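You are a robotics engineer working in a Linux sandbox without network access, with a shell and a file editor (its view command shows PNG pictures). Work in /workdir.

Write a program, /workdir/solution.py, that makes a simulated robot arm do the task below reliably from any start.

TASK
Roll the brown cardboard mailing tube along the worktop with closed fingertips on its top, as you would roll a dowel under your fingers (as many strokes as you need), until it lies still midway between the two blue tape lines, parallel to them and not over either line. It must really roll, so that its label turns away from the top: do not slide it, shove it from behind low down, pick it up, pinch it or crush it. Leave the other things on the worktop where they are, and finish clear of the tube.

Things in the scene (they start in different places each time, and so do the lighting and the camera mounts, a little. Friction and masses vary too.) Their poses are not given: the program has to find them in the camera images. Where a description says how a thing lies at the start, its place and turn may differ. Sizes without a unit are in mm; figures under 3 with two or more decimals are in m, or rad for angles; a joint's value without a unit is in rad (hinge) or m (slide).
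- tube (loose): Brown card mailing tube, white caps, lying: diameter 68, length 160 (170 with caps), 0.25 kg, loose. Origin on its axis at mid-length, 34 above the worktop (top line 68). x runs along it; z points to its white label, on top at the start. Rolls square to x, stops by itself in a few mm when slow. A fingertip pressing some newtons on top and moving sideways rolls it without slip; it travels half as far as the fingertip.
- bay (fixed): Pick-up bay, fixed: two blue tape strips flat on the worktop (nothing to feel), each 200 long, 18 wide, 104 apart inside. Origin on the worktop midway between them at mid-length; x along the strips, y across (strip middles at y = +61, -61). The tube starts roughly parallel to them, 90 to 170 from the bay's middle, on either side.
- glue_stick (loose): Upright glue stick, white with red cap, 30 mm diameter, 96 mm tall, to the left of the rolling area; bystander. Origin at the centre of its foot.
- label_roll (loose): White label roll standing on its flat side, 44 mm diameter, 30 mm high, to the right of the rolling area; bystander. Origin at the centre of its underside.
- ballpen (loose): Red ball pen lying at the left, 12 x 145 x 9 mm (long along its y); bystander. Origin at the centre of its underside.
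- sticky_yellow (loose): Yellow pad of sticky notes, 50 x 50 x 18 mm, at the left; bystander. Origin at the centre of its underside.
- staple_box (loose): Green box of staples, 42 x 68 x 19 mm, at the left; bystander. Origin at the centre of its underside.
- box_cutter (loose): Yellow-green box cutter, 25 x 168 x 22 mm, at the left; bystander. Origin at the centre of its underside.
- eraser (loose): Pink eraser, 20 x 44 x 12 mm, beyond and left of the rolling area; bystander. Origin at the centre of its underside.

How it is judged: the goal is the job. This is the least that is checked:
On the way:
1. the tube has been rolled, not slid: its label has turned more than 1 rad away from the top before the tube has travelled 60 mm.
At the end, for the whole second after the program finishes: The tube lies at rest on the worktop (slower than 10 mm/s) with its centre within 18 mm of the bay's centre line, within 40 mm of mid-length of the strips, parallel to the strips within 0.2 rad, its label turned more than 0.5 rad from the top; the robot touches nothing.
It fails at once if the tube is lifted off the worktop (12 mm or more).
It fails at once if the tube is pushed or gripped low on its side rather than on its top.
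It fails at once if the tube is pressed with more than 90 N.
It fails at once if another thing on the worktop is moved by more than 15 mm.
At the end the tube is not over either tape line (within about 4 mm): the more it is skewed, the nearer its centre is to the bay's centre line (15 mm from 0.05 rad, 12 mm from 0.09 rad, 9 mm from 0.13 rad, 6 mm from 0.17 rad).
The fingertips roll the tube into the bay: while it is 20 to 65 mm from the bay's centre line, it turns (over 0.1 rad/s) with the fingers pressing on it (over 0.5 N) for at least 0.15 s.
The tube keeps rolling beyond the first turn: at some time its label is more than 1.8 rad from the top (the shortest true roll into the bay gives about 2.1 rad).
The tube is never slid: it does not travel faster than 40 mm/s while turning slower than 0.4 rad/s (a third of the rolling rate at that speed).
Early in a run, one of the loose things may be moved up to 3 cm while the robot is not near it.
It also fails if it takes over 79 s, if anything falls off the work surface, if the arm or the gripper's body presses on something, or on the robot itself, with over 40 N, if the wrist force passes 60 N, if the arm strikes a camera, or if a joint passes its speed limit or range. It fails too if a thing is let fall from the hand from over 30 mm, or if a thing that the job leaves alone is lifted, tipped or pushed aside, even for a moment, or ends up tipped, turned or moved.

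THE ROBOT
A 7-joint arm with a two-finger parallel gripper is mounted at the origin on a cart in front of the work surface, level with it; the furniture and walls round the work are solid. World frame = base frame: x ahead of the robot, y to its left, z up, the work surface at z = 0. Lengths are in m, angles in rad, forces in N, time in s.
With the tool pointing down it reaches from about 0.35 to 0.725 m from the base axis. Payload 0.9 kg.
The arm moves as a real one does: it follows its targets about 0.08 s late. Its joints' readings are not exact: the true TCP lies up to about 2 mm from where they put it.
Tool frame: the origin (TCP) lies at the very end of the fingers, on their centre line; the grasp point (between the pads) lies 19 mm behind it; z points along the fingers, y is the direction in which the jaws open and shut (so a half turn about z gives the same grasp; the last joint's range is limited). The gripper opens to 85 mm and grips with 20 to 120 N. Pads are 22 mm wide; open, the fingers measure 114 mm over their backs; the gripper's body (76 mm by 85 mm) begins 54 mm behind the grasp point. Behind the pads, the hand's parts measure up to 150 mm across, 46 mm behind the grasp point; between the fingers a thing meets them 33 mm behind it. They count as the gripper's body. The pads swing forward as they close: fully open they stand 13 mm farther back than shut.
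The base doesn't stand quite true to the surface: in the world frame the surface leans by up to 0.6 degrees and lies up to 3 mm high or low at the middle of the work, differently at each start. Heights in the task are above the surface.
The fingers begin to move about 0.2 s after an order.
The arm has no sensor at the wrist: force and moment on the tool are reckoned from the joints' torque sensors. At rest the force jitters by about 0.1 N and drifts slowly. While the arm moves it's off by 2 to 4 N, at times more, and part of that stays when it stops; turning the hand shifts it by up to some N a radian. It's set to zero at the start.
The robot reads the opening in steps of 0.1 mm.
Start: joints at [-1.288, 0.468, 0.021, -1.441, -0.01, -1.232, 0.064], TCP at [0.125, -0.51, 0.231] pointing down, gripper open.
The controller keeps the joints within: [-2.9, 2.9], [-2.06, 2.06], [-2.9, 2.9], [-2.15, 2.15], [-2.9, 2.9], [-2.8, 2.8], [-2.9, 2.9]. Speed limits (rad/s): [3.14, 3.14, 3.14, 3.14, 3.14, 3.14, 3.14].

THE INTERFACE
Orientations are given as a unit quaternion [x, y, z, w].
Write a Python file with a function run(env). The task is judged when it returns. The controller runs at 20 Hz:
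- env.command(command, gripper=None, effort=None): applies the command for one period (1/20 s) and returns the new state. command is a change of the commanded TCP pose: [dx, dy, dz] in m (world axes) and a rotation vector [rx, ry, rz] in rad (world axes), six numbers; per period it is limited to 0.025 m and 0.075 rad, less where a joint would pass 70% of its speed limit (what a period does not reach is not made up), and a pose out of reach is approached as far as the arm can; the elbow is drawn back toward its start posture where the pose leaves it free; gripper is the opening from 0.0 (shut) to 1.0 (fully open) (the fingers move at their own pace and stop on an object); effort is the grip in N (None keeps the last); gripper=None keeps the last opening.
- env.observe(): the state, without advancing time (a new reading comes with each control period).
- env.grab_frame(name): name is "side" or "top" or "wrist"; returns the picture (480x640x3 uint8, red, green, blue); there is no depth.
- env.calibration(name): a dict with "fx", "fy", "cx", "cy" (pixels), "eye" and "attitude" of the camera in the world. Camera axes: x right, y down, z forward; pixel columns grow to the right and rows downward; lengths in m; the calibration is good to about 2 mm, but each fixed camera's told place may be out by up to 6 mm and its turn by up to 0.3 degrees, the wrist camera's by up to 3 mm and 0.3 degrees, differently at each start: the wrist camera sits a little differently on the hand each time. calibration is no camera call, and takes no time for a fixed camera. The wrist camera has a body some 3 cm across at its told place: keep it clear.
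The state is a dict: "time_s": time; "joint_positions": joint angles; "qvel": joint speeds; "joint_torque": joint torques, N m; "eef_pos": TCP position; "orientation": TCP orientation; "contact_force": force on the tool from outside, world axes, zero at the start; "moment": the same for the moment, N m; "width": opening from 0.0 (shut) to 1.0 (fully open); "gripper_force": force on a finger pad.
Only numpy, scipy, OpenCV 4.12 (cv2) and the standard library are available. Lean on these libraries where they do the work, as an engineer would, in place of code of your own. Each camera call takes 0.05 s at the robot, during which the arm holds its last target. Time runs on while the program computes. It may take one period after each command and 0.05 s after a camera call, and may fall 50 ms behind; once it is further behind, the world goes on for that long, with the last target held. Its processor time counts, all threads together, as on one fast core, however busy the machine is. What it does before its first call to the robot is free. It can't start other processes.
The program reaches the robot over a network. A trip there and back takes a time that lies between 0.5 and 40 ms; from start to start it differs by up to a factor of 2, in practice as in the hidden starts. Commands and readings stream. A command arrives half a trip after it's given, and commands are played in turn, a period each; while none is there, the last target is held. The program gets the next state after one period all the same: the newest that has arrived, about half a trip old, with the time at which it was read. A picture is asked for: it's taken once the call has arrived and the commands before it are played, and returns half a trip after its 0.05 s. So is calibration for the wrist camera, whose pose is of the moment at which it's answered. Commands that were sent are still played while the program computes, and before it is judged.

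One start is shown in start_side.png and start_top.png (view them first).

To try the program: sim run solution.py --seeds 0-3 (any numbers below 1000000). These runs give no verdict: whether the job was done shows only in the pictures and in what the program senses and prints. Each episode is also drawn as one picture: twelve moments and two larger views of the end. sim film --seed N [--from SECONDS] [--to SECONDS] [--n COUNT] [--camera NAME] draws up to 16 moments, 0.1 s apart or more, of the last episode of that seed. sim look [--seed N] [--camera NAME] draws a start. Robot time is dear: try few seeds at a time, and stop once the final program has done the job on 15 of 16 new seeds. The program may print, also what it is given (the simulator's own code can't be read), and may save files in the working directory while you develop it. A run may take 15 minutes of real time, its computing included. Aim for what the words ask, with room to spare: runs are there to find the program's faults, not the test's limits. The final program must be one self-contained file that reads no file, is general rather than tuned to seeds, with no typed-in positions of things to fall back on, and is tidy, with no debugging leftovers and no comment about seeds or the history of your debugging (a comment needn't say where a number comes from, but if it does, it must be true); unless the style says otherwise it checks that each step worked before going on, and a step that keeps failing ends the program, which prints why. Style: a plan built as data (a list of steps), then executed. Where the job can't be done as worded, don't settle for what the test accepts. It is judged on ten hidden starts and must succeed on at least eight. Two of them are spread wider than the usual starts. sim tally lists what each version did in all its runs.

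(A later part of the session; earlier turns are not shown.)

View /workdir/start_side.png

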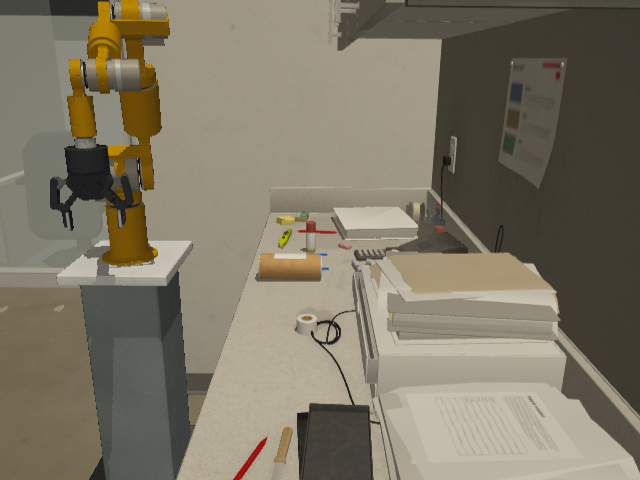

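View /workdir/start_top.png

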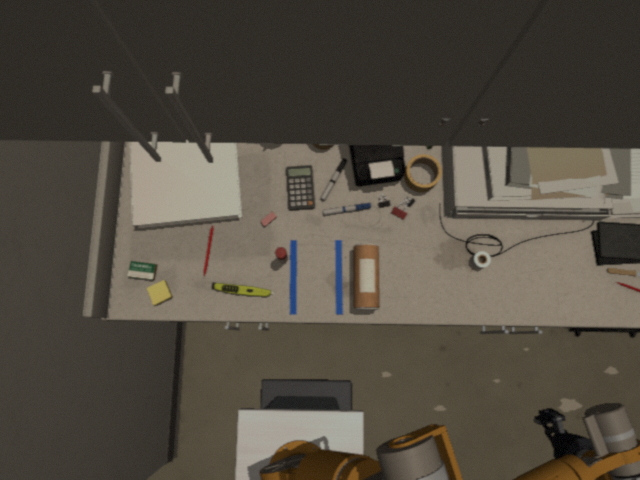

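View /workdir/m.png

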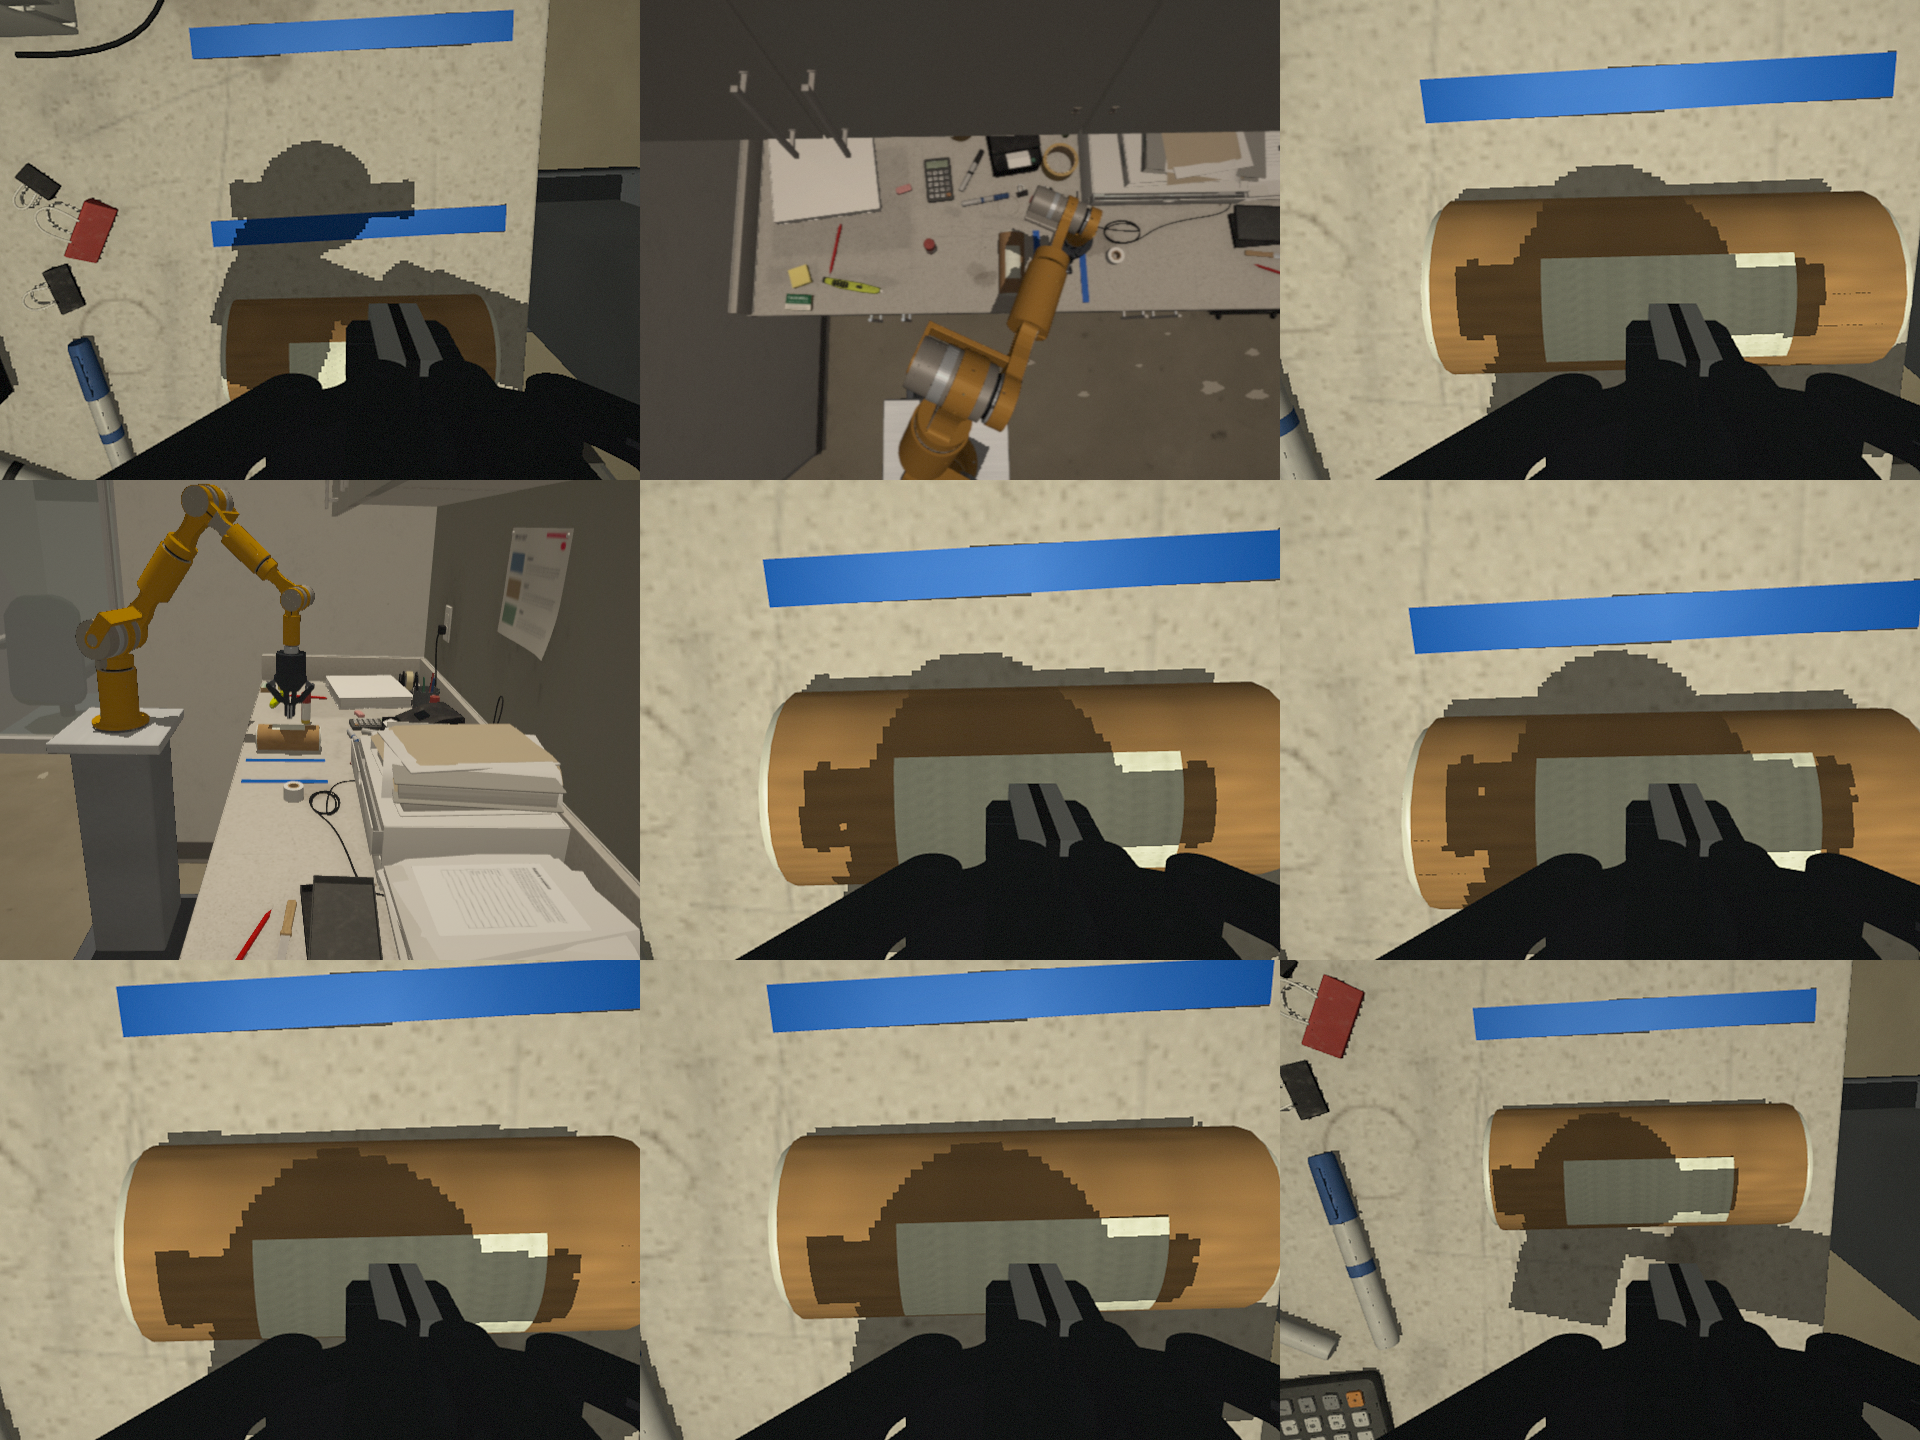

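```bash
cd /workdir; cat > solution.py <<'E'
"""Roll a mailing tube into the bay between two tape lines with closed fingertips.

The overhead camera finds tube and bay roughly; the wrist camera measures them.
The tube is then rolled in short strokes, each about as long as the fingertips
are wide, so that they stay on its top line. It is measured after every stroke.
"""
from dataclasses import dataclass
from functools import partial
from typing import Callable

import cv2
import numpy as np
from scipy.ndimage import gaussian_filter1d, map_coordinates
from scipy.optimize import least_squares
from scipy.spatial.transform import Rotation

# The things (m).
RADIUS = 0.034
HALF_CARD = 0.080
HALF_TUBE = 0.085
HALF_STRIP = 0.100
STRIP_INNER, STRIP_OUTER = 0.052, 0.070

# The part of the worktop within the arm's reach: middle and half-size (m).
WORK_MIDDLE = np.array([0.54, 0.0])
WORK_HALF = np.array([0.18, 0.55])

# Looking (m).
CELL = 0.002            # resolution of the template search
SEARCH = 0.05           # how far from its expected place a thing is looked for
SURVEY_HEIGHT = 0.20    # keeps the wrist below the wall cabinet
LOOK_CLEARANCE = 0.025  # fingertips above the tube for a close look
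LOOK_ASIDE = 0.02       # sideways shift that keeps the hand out of the view

# Moving and pressing (m, s, N).
PERIOD = 0.05
TRAVEL_SPEED = 0.20
TURN_SPEED = 0.6
TOUCH_SPEED = 0.008
STROKE_SPEED = 0.045
STROKE_ACCELERATION = 0.15
TOUCH_FORCE = 4.0
PRESS_FORCE = 9.0
PRESS_GAIN = 2.5e-5     # height change per period and newton of error
FORCE_LIMIT = 30.0
LAST_STROKE_TIME = 68.0

# The job (m, rad).
PLANNED_ROLL = 0.023    # tube travel per stroke
LONGEST_ROLL = 0.027
WAYPOINT_TOLERANCE = 0.008
GOAL_TOLERANCE = 0.0025
LABEL_MARGIN = 0.75     # how far short of a full turn the label should stay
LABEL_ALLOWANCE = 0.008  # how far off centre the tube may stop for that
MAX_ALONG = 0.040
MAX_SKEW = 0.2

UP = np.array([0.0, 0.0, 1.0])


class StepFailed(Exception):
    """A step did not have the intended effect."""


@dataclass
class Pose:
    """A thing on the worktop: z is the worktop's height beneath it."""
    x: float
    y: float
    z: float
    yaw: float

    @property
    def foot(self):
        return np.array([self.x, self.y, self.z])

    @property
    def along(self):
        return np.array([np.cos(self.yaw), np.sin(self.yaw), 0.0])

    @property
    def across(self):
        return np.array([-np.sin(self.yaw), np.cos(self.yaw), 0.0])

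    def place(self, local):
        """World points for points given as (along, across, up)."""
        return self.foot + local @ np.array([self.along, self.across, UP])

    def shifted(self, distance):
        return Pose(*(self.foot + distance * self.across), self.yaw)


# ---------------------------------------------------------------- perception

def tube_outline(pose, eye):
    """Points on the card's outline as seen from eye, with outward directions."""
    to_eye = eye - pose.foot - RADIUS * UP
    side, height = to_eye @ pose.across, to_eye[2]
    facing = np.arctan2(side, height)
    spread = np.arccos(RADIUS / np.hypot(side, height))
    rows = []
    for sign in (-1, 1):
        s, c = np.sin(facing + sign * spread), np.cos(facing + sign * spread)
        rows += [(u, RADIUS * s, RADIUS * (1 + c), 0, s, c)
                 for u in np.linspace(-0.072, 0.072, 40)]
        rows += [(sign * HALF_CARD, RADIUS * np.sin(a), RADIUS * (1 + np.cos(a)), sign, 0, 0)
                 for a in facing + np.linspace(-0.7, 0.7, 10)]
    return np.hsplit(np.array(rows), 2)


def bay_outline(pose, eye):
    """Points on the edges of both strips, with outward directions."""
    rows = []
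    for sign in (-1, 1):
        for v, outward in ((STRIP_INNER, -sign), (STRIP_OUTER, sign)):
            rows += [(u, sign * v, 0, 0, outward, 0) for u in np.linspace(-0.09, 0.09, 20)]
        for end in (-1, 1):
            rows += [(end * HALF_STRIP, sign * v, 0, end, 0, 0)
                     for v in np.linspace(STRIP_INNER + 0.004, STRIP_OUTER - 0.004, 4)]
    return np.hsplit(np.array(rows), 2)


def tube_footprint(u, v, margin):
    return (abs(u) < HALF_CARD + margin) & (abs(v) < RADIUS + margin)


def bay_footprint(u, v, margin):
    return ((abs(u) < HALF_STRIP + margin)
            & (abs(v) > STRIP_INNER - margin) & (abs(v) < STRIP_OUTER + margin))


@dataclass(frozen=True)
class Shape:
    name: str
    tint: int               # +1 redder than the worktop, -1 bluer
    height: float           # level at which the footprint is seen
    footprint: Callable
    outline: Callable


TUBE = Shape("tube", +1, RADIUS, tube_footprint, tube_outline)
BAY = Shape("bay", -1, 0.0, bay_footprint, bay_outline)


def grid(middle, half, cell):
    """x and y of a regular grid centred on middle."""
    counts = np.round(np.asarray(half) / cell).astype(int)
    axes = [m + np.arange(-n, n + 1) * cell for m, n in zip(middle, counts)]
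    return np.meshgrid(*axes, indexing="ij")


class View:
    """One calibrated picture, reduced to red-blue tint relative to the worktop."""

    def __init__(self, image, calibration):
        self.eye = np.asarray(calibration["eye"], float)
        self.axes = Rotation.from_quat(calibration["attitude"]).as_matrix()
        self.focal = np.array([calibration["fx"], calibration["fy"]])
        self.centre = np.array([calibration["cx"], calibration["cy"]])
        red, green, blue = cv2.split(cv2.GaussianBlur(image.astype(np.float32), (0, 0), 0.8))
        tint = (red - blue) / (red + green + blue + 20)
        self.lit = cv2.max(cv2.max(red, green), blue) > 35      # false on the black hand
        x, y = grid(WORK_MIDDLE, WORK_HALF, 0.008)
        seen = self.on_plane(self.lit, x, y, 0.0) > 0.99
        if not seen.any():
            raise StepFailed("the worktop is not in view")
        self.tint = tint - np.median(self.on_plane(tint, x, y, 0.0)[seen])

    def project(self, points):
        local = (points - self.eye) @ self.axes
        return local[..., :2] / local[..., 2:] * self.focal + self.centre

    def on_plane(self, layer, x, y, z):
        pixels = self.project(np.stack([x, y, np.full_like(x, z)], -1)).astype(np.float32)
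        return cv2.remap(layer.astype(np.float32), pixels, None, cv2.INTER_LINEAR)

    def likeness(self, shape):
        """0 on the worktop, 1 on the shape's colour."""
        return np.clip(shape.tint * self.tint / 0.2, 0, 1) * self.lit

    def search(self, shape, middle, half, yaws):
        """The best template match for the shape within middle +- half."""
        template_half = np.array([0.13, 0.11])
        x, y = grid(middle, half + template_half, CELL)
        plan = self.on_plane(self.likeness(shape), x, y, shape.height)
        tx, ty = grid((0, 0), template_half, CELL)
        matches = []
        for yaw in yaws:
            u, v = tx * np.cos(yaw) + ty * np.sin(yaw), ty * np.cos(yaw) - tx * np.sin(yaw)
            inside = shape.footprint(u, v, 0.0)
            rim = shape.footprint(u, v, 0.012) & ~inside
            template = (inside / inside.sum() - rim / rim.sum()).astype(np.float32)
            _, score, _, (col, row) = cv2.minMaxLoc(cv2.matchTemplate(plan, template, cv2.TM_CCORR))
            cell = row + tx.shape[0] // 2, col + tx.shape[1] // 2
            matches.append((score, x[cell], y[cell], yaw))
        score, px, py, yaw = max(matches)
        if score < 0.3:
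            raise StepFailed(f"the {shape.name} is not seen")
        return Pose(px, py, 0.0, yaw)

    def outline_pixels(self, shape, pose):
        """The shape's outline in the picture, and its outward normals."""
        points, outward = shape.outline(pose, self.eye)
        pixels = self.project(pose.place(points))
        normals = self.project(pose.place(points + 0.001 * outward)) - pixels
        return pixels, normals / np.linalg.norm(normals, axis=1, keepdims=True)

    def refine(self, shape, pose):
        """Fit the shape's outline to the colour edges near it."""
        colour = np.clip(shape.tint * self.tint, 0, None)
        clear = self.lit if shape is TUBE else self.lit & (self.likeness(TUBE) < 0.8)
        for reach in (16, 8, 5):
            pixels, normals = self.outline_pixels(shape, pose)
            steps = np.arange(-reach, reach + 0.1, 0.25)
            probes = (pixels[:, None] + steps[:, None] * normals[:, None]).transpose(2, 0, 1)[::-1]
            fall = -gaussian_filter1d(map_coordinates(colour, probes, order=1), 4,
                                      order=1, mode="nearest") / 0.25
            good = map_coordinates(clear, probes, order=0).all(1) & (fall.max(1) > 0.025)
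            if good.mean() < 0.3:
                raise StepFailed(f"too little of the {shape.name}'s outline is seen")
            edges = pixels + steps[fall.argmax(1), None] * normals

            def misfit(values):
                model, _ = self.outline_pixels(shape, Pose(*values))
                return np.append(((model - edges) * normals).sum(1)[good], values[2] / 0.005)

            fit = least_squares(misfit, [*pose.foot, pose.yaw], loss="soft_l1",
                                x_scale=[0.001, 0.001, 0.003, 0.01], ftol=1e-4)
            pose = Pose(*fit.x)
        if np.median(abs(fit.fun)) > 1.5 or abs(pose.z) > 0.02:
            raise StepFailed(f"the outline seen does not fit the {shape.name}")
        return pose

    def measure(self, shape, expected):
        yaws = expected.yaw + np.linspace(-0.15, 0.15, 7)
        return self.refine(shape, self.search(shape, expected.foot[:2], SEARCH, yaws))


# -------------------------------------------------------------------- motion

class Arm:
    """Keeps track of the commanded pose and moves it; the fingers stay shut."""

    def __init__(self, env):
        self.env = env
        self.state = env.observe()
        self.target = np.array(self.position)
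        self.attitude = Rotation.from_quat(self.state["orientation"])

    @property
    def position(self):
        return np.asarray(self.state["eef_pos"])

    @property
    def force(self):
        return np.asarray(self.state["contact_force"])

    def step(self, shift=np.zeros(3), turn=np.zeros(3), guarded=True):
        self.state = self.env.command(np.r_[shift, turn], gripper=0.0, effort=40.0)
        self.target = self.target + shift
        self.attitude = Rotation.from_rotvec(turn) * self.attitude
        if guarded and np.linalg.norm(self.force) > FORCE_LIMIT:
            raise StepFailed(f"the hand met {np.linalg.norm(self.force):.0f} N")

    def hold(self, seconds):
        for _ in range(round(seconds / PERIOD)):
            self.step()

    def move(self, position, yaw=None, guarded=True):
        """Move in a straight line; with yaw, the jaws' direction is set to it."""
        shift, turn = position - self.target, np.zeros(3)
        if yaw is not None:
            attitude = Rotation.from_euler("xz", [np.pi, yaw - np.pi / 2])
            turn = (attitude * self.attitude.inv()).as_rotvec()
        distance = np.linalg.norm(shift)
        seconds = max(1.5 * distance / TRAVEL_SPEED, 1.5 * np.linalg.norm(turn) / TURN_SPEED,
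                      2.5 * np.sqrt(distance), 0.2)
        phase = np.linspace(0, 1, int(np.ceil(seconds / PERIOD)) + 1)
        for share in np.diff(phase ** 2 * (3 - 2 * phase)):
            self.step(share * shift, share * turn, guarded)

    def settle(self, seconds):
        self.hold(seconds)
        if np.linalg.norm(self.position - self.target) > 0.01:
            raise StepFailed("the arm did not reach its target")

    def view(self, camera):
        return View(self.env.grab_frame(camera), self.env.calibration(camera))

    def touch_down(self, lowest):
        """Descend until the fingertips press; returns the force read just before."""
        readings = []
        while self.target[2] > lowest:
            self.step(-TOUCH_SPEED * PERIOD * UP)
            readings.append(self.force[2])
            free = np.median(readings[-12:])
            if readings[-1] - free > TOUCH_FORCE:
                return free
        raise StepFailed("the fingertips did not meet the tube")

    def drag(self, direction, distance, free):
        """Move the fingertips sideways by distance while holding the pressing force."""
        def press():
            error = self.force[2] - free - PRESS_FORCE
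            return np.clip(PRESS_GAIN * error, -0.0002, 0.0004) * UP

        for _ in range(3):
            self.step(press())
        start, commanded_start, speed = self.position, self.target, 0.0
        while (left := distance - (self.position - start) @ direction) > 0.0008:
            moved = self.target - commanded_start
            if moved[2] < -0.005:
                raise StepFailed("the fingertips lost the top of the tube")
            if moved @ direction > distance + 0.01:
                raise StepFailed("the hand is held back")
            speed = min(STROKE_SPEED, speed + STROKE_ACCELERATION * PERIOD, 0.004 + 3.5 * left)
            self.step(speed * PERIOD * direction + press())
        for _ in range(3):
            self.step(press())

    def lift_off(self):
        """Unload gently, so that the tube is left at rest, and rise clear of it."""
        for _ in range(7):
            self.step(0.0006 * UP, guarded=False)
        self.move(self.target + 0.008 * UP, guarded=False)


# --------------------------------------------------------------------- steps

class Job:
    """What is known of the scene, and the actions that the plan is made of."""

    def __init__(self, env):
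        self.arm = Arm(env)
        self.bay = self.tube = None
        self.top = None         # TCP height at which the fingertips met the tube

    @property
    def offset(self):
        """Signed distance of the tube from the bay's centre line."""
        return (self.tube.foot - self.bay.foot) @ self.bay.across

    def view_from(self, thing, height):
        spot = thing.shifted(LOOK_ASIDE)
        self.arm.move(np.array([spot.x, spot.y, height]), thing.yaw)
        self.arm.settle(0.3)
        return self.arm.view("wrist")

    def close_fingers(self):
        for _ in range(40):
            self.arm.step()
            if self.arm.state["width"] < 0.03:
                return
        raise StepFailed("the fingers are not shut")

    def find_things(self):
        view = self.arm.view("top")
        yaws = np.linspace(-0.4, 0.4, 17)
        self.bay = view.search(BAY, WORK_MIDDLE, WORK_HALF, yaws)
        self.tube = view.search(TUBE, self.bay.foot[:2], np.array([0.09, 0.24]),
                                self.bay.yaw + yaws)

    def measure_bay(self):
        self.bay = self.view_from(self.bay, SURVEY_HEIGHT).measure(BAY, self.bay)

    def measure_tube(self):
        self.tube = self.view_from(self.tube, SURVEY_HEIGHT).measure(TUBE, self.tube)

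    def look_closely(self):
        top = self.tube.z + 2 * RADIUS if self.top is None else self.top
        self.tube = self.view_from(self.tube, top + LOOK_CLEARANCE).measure(TUBE, self.tube)

    def stroke(self, goal):
        """One stroke toward the goal offset, centred on the tube's top line."""
        if self.arm.state["time_s"] > LAST_STROKE_TIME:
            raise StepFailed("there is no time for another stroke")
        tube = self.tube
        roll = (goal - self.offset) / (tube.across @ self.bay.across)
        roll = np.clip(roll, -LONGEST_ROLL, LONGEST_ROLL)
        top, doubt = (tube.z + 2 * RADIUS, 0.012) if self.top is None else (self.top, 0.005)
        start = tube.shifted(-roll / 2)
        self.arm.move(np.array([start.x, start.y, top + doubt]), tube.yaw)
        self.arm.settle(0.15)
        try:
            free = self.arm.touch_down(top - doubt - 0.003)
            self.top = self.arm.position[2]
            self.arm.drag(np.sign(roll) * tube.across, 2 * abs(roll), free)
            self.tube = tube.shifted(roll)
        finally:
            self.arm.lift_off()

    def roll_to(self, goal):
        """Bring the tube to a waypoint; a look precedes any repeated stroke."""
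        if not self.tube_fresh:
            self.look_closely()
        self.tube_fresh = False
        self.stroke(goal)
        self.look_closely()
        self.tube_fresh = True
        if abs(self.offset - goal) > WAYPOINT_TOLERANCE:
            raise StepFailed(f"the tube stopped at {1000 * self.offset:+.0f} mm")

    def survey(self):
        """Measure bay and tube in one picture, so that camera errors cancel."""
        view = self.view_from(self.bay, SURVEY_HEIGHT)
        self.bay, self.tube = view.measure(BAY, self.bay), view.measure(TUBE, self.tube)

    def centre(self, goal):
        self.survey()
        if abs(self.offset - goal) > GOAL_TOLERANCE:
            self.stroke(goal)
            self.survey()
        if abs(self.offset - goal) > GOAL_TOLERANCE:
            raise StepFailed(f"the tube lies at {1000 * self.offset:+.1f} mm")

    def confirm(self):
        """With the hand clear, check that the tube lies still and within the lines."""
        before = self.offset
        self.survey()
        along = (self.tube.foot - self.bay.foot) @ self.bay.along
        skew = self.tube.yaw - self.bay.yaw
        gap = STRIP_INNER - abs(self.offset) - HALF_TUBE * abs(np.sin(skew)) - RADIUS * np.cos(skew)
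        report = (f"{1000 * self.offset:+.1f} mm from the centre line, {1000 * along:+.0f} mm "
                  f"along it, skew {skew:+.3f} rad, {1000 * gap:.0f} mm clear of the tape")
        if abs(self.offset - before) > 0.001:
            raise StepFailed("the tube is still moving")
        if gap < 0 or abs(along) > MAX_ALONG or abs(skew) > MAX_SKEW:
            raise StepFailed(f"rolling cannot place the tube better than {report}")
        print(f"The tube lies {report}.")


# ---------------------------------------------------------------------- plan

@dataclass(frozen=True)
class Step:
    name: str
    action: Callable        # raises StepFailed unless it worked
    tries: int = 3


def scouting_plan(job):
    return [
        Step("find the tube and the bay from above", job.find_things),
        Step("close the fingers", job.close_fingers),
        Step("measure the bay", job.measure_bay),
        Step("measure the tube", job.measure_tube),
        Step("look at the tube closely", job.look_closely),
    ]


def rolling_plan(job):
    """Equal strokes to the centre line, or just short of it if the label would come back on top."""
    start = job.offset
    excess = abs(start) - RADIUS * (2 * np.pi - LABEL_MARGIN)
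    goal = np.sign(start) * np.clip(excess, 0, LABEL_ALLOWANCE)
    strokes = int(np.ceil(abs(goal - start) / PLANNED_ROLL))
    return [
        *(Step(f"roll the tube to {1000 * waypoint:+.0f} mm", partial(job.roll_to, waypoint))
          for waypoint in np.linspace(start, goal, strokes + 1)[1:]),
        Step("centre the tube", partial(job.centre, goal)),
        Step("confirm the result", job.confirm),
    ]


def execute(plan):
    """Run the steps in turn; False if one keeps failing."""
    for step in plan:
        for attempt in range(1, step.tries + 1):
            try:
                step.action()
                break
            except StepFailed as reason:
                print(f"Try {attempt} to {step.name} failed: {reason}.")
        else:
            print(f"Giving up: could not {step.name}.")
            return False
    return True


def run(env):
    job = Job(env)
    if execute(scouting_plan(job)) and execute(rolling_plan(job)):
        print("Done.")
E
python3 - <<'E'
import re
s=open('/workdir/solution.py').read()
s=s.replace('''        self.top = None         # TCP''','''        self.tube_seen = False  # whether the tube was measured since it was last touched
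        self.top = None         # TCP''')
s=s.replace('''.measure(TUBE, self.tube)

    def stroke''','''.measure(TUBE, self.tube)
        self.tube_seen = True

    def stroke''')
s=s.replace('''        """Bring the tube to a waypoint; a look precedes any repeated stroke."""
        if not self.tube_fresh:
            self.look_closely()
        self.tube_fresh = False
        self.stroke(goal)
        self.look_closely()
        self.tube_fresh = True
''','''        if not self.tube_seen:
            self.look_closely()
        self.stroke(goal)
        self.look_closely()
''')
s=s.replace('''        self.arm.settle(0.15)
''','''        self.arm.settle(0.15)
        self.tube_seen = False
''')
open('/workdir/solution.py','w').write(s)
E
cat > t3.py <<'E'
from solution import *
import pickle,glob,time
f=lambda p:'(%.1f %.1f %.1f %.3f)'%(p.x*1e3,p.y*1e3,p.z*1e3,p.yaw)
for fn in sorted(glob.glob('d/p*.pkl')):
    o=pickle.load(open(fn,'rb')); t0=time.process_time(); v=View(*o['top']); yaws=np.linspace(-.4,.4,17)
    b=v.search(BAY,WORK_MIDDLE,WORK_HALF,yaws); t=v.search(TUBE,b.foot[:2],np.array([.09,.24]),b.yaw+yaws)
    print(f(b),f(t),time.process_time()-t0)
log,pics=pickle.load(open('d/e1.pkl','rb'))
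for i in (1,3,5,6,7,8,9):
    v=View(*pics[i][:2])
    for sh,e in ((BAY,Pose(.492,-.32,0,.04)),(TUBE,Pose(.498,-.184,0,-.04))):
        t0=time.process_time()
        try: print(i,sh.name,f(v.measure(sh,e)),pics[i][2]['eef_pos'].round(4),round(time.process_time()-t0,3))
        except StepFailed as x: print(i,x)
E
python3 t3.py
```

```text
(562.0 -114.0 0.0 -0.100) (562.0 -214.0 0.0 -0.100) 0.08229080300000002
(514.0 -108.0 0.0 -0.100) (510.0 -220.0 0.0 -0.150) 0.0667990169999999
(492.0 -320.0 0.0 0.000) (500.0 -184.0 0.0 -0.050) 0.06800937499999993
(550.0 -100.0 0.0 0.100) (546.0 38.0 0.0 0.100) 0.06833109600000009
(496.0 -288.0 0.0 -0.050) (514.0 -150.0 0.0 -0.100) 0.07108148999999986
(486.0 -188.0 0.0 -0.100) (480.0 -328.0 0.0 -0.100) 0.07512519000000006
1 bay (492.3 -316.3 -1.7 0.015) [ 0.4953 -0.272   0.2007] 0.03
1 the tube is not seen
3 bay (491.9 -316.5 -1.7 0.013) [ 0.4978 -0.1847  0.0856] 0.029
3 too little of the tube's outline is seen
5 bay (492.3 -316.5 -2.5 0.014) [ 0.4981 -0.1855  0.0646] 0.026
5 too little of the tube's outline is seen
6 bay (492.3 -316.4 -2.4 0.016) [ 0.4977 -0.2038  0.0639] 0.027
6 the tube is not seen
7 bay (491.8 -316.5 -1.2 0.014) [ 0.4986 -0.1668  0.0642] 0.035
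7 tube (511.1 -172.3 -2.0 -0.016) [ 0.4986 -0.1668  0.0642] 0.042
8 bay (492.2 -316.5 -1.6 0.014) [ 0.4982 -0.1646  0.0772] 0.028
8 tube (486.9 -171.2 -2.3 -0.017) [ 0.4982 -0.1646  0.0772] 0.033
9 bay (492.0 -316.7 -2.1 0.013) [ 0.4995 -0.1637  0.1788] 0.026
9 tube (495.8 -171.4 -3.6 -0.018) [ 0.4995 -0.1637  0.1788] 0.026
```

```bash
cd /workdir; cat > t4.py <<'E'
from solution import *
import pickle
log,pics=pickle.load(open('d/e1.pkl','rb'))
ims=[]
for i in (1,3,8):
    v=View(*pics[i][:2]); ims.append(np.vstack([v.likeness(TUBE)*255,np.clip(v.tint*300+128,0,255)]).astype(np.uint8))
    im=pics[i][0]; print(im[300,170],im[300,220],im[230,330],im[300,300],im[150,100],im[440,300],im[185,320])
cv2.imwrite('m.png',np.hstack(ims))
E
python3 t4.py
```

View /workdir/m.png

```text
[157 149 124] [75 72 60] [ 2 31 63] [57 43 21] [165 154 129] [26 23 26] [77 73 61]
[165 123  69] [75 57 32] [72 54 31] [111 112  93] [183 172 144] [19 17 18] [89 85 72]
[71 54 29] [74 56 33] [74 59 30] [105 104  88] [180 172 143] [21 23 23] [69 52 30]
```

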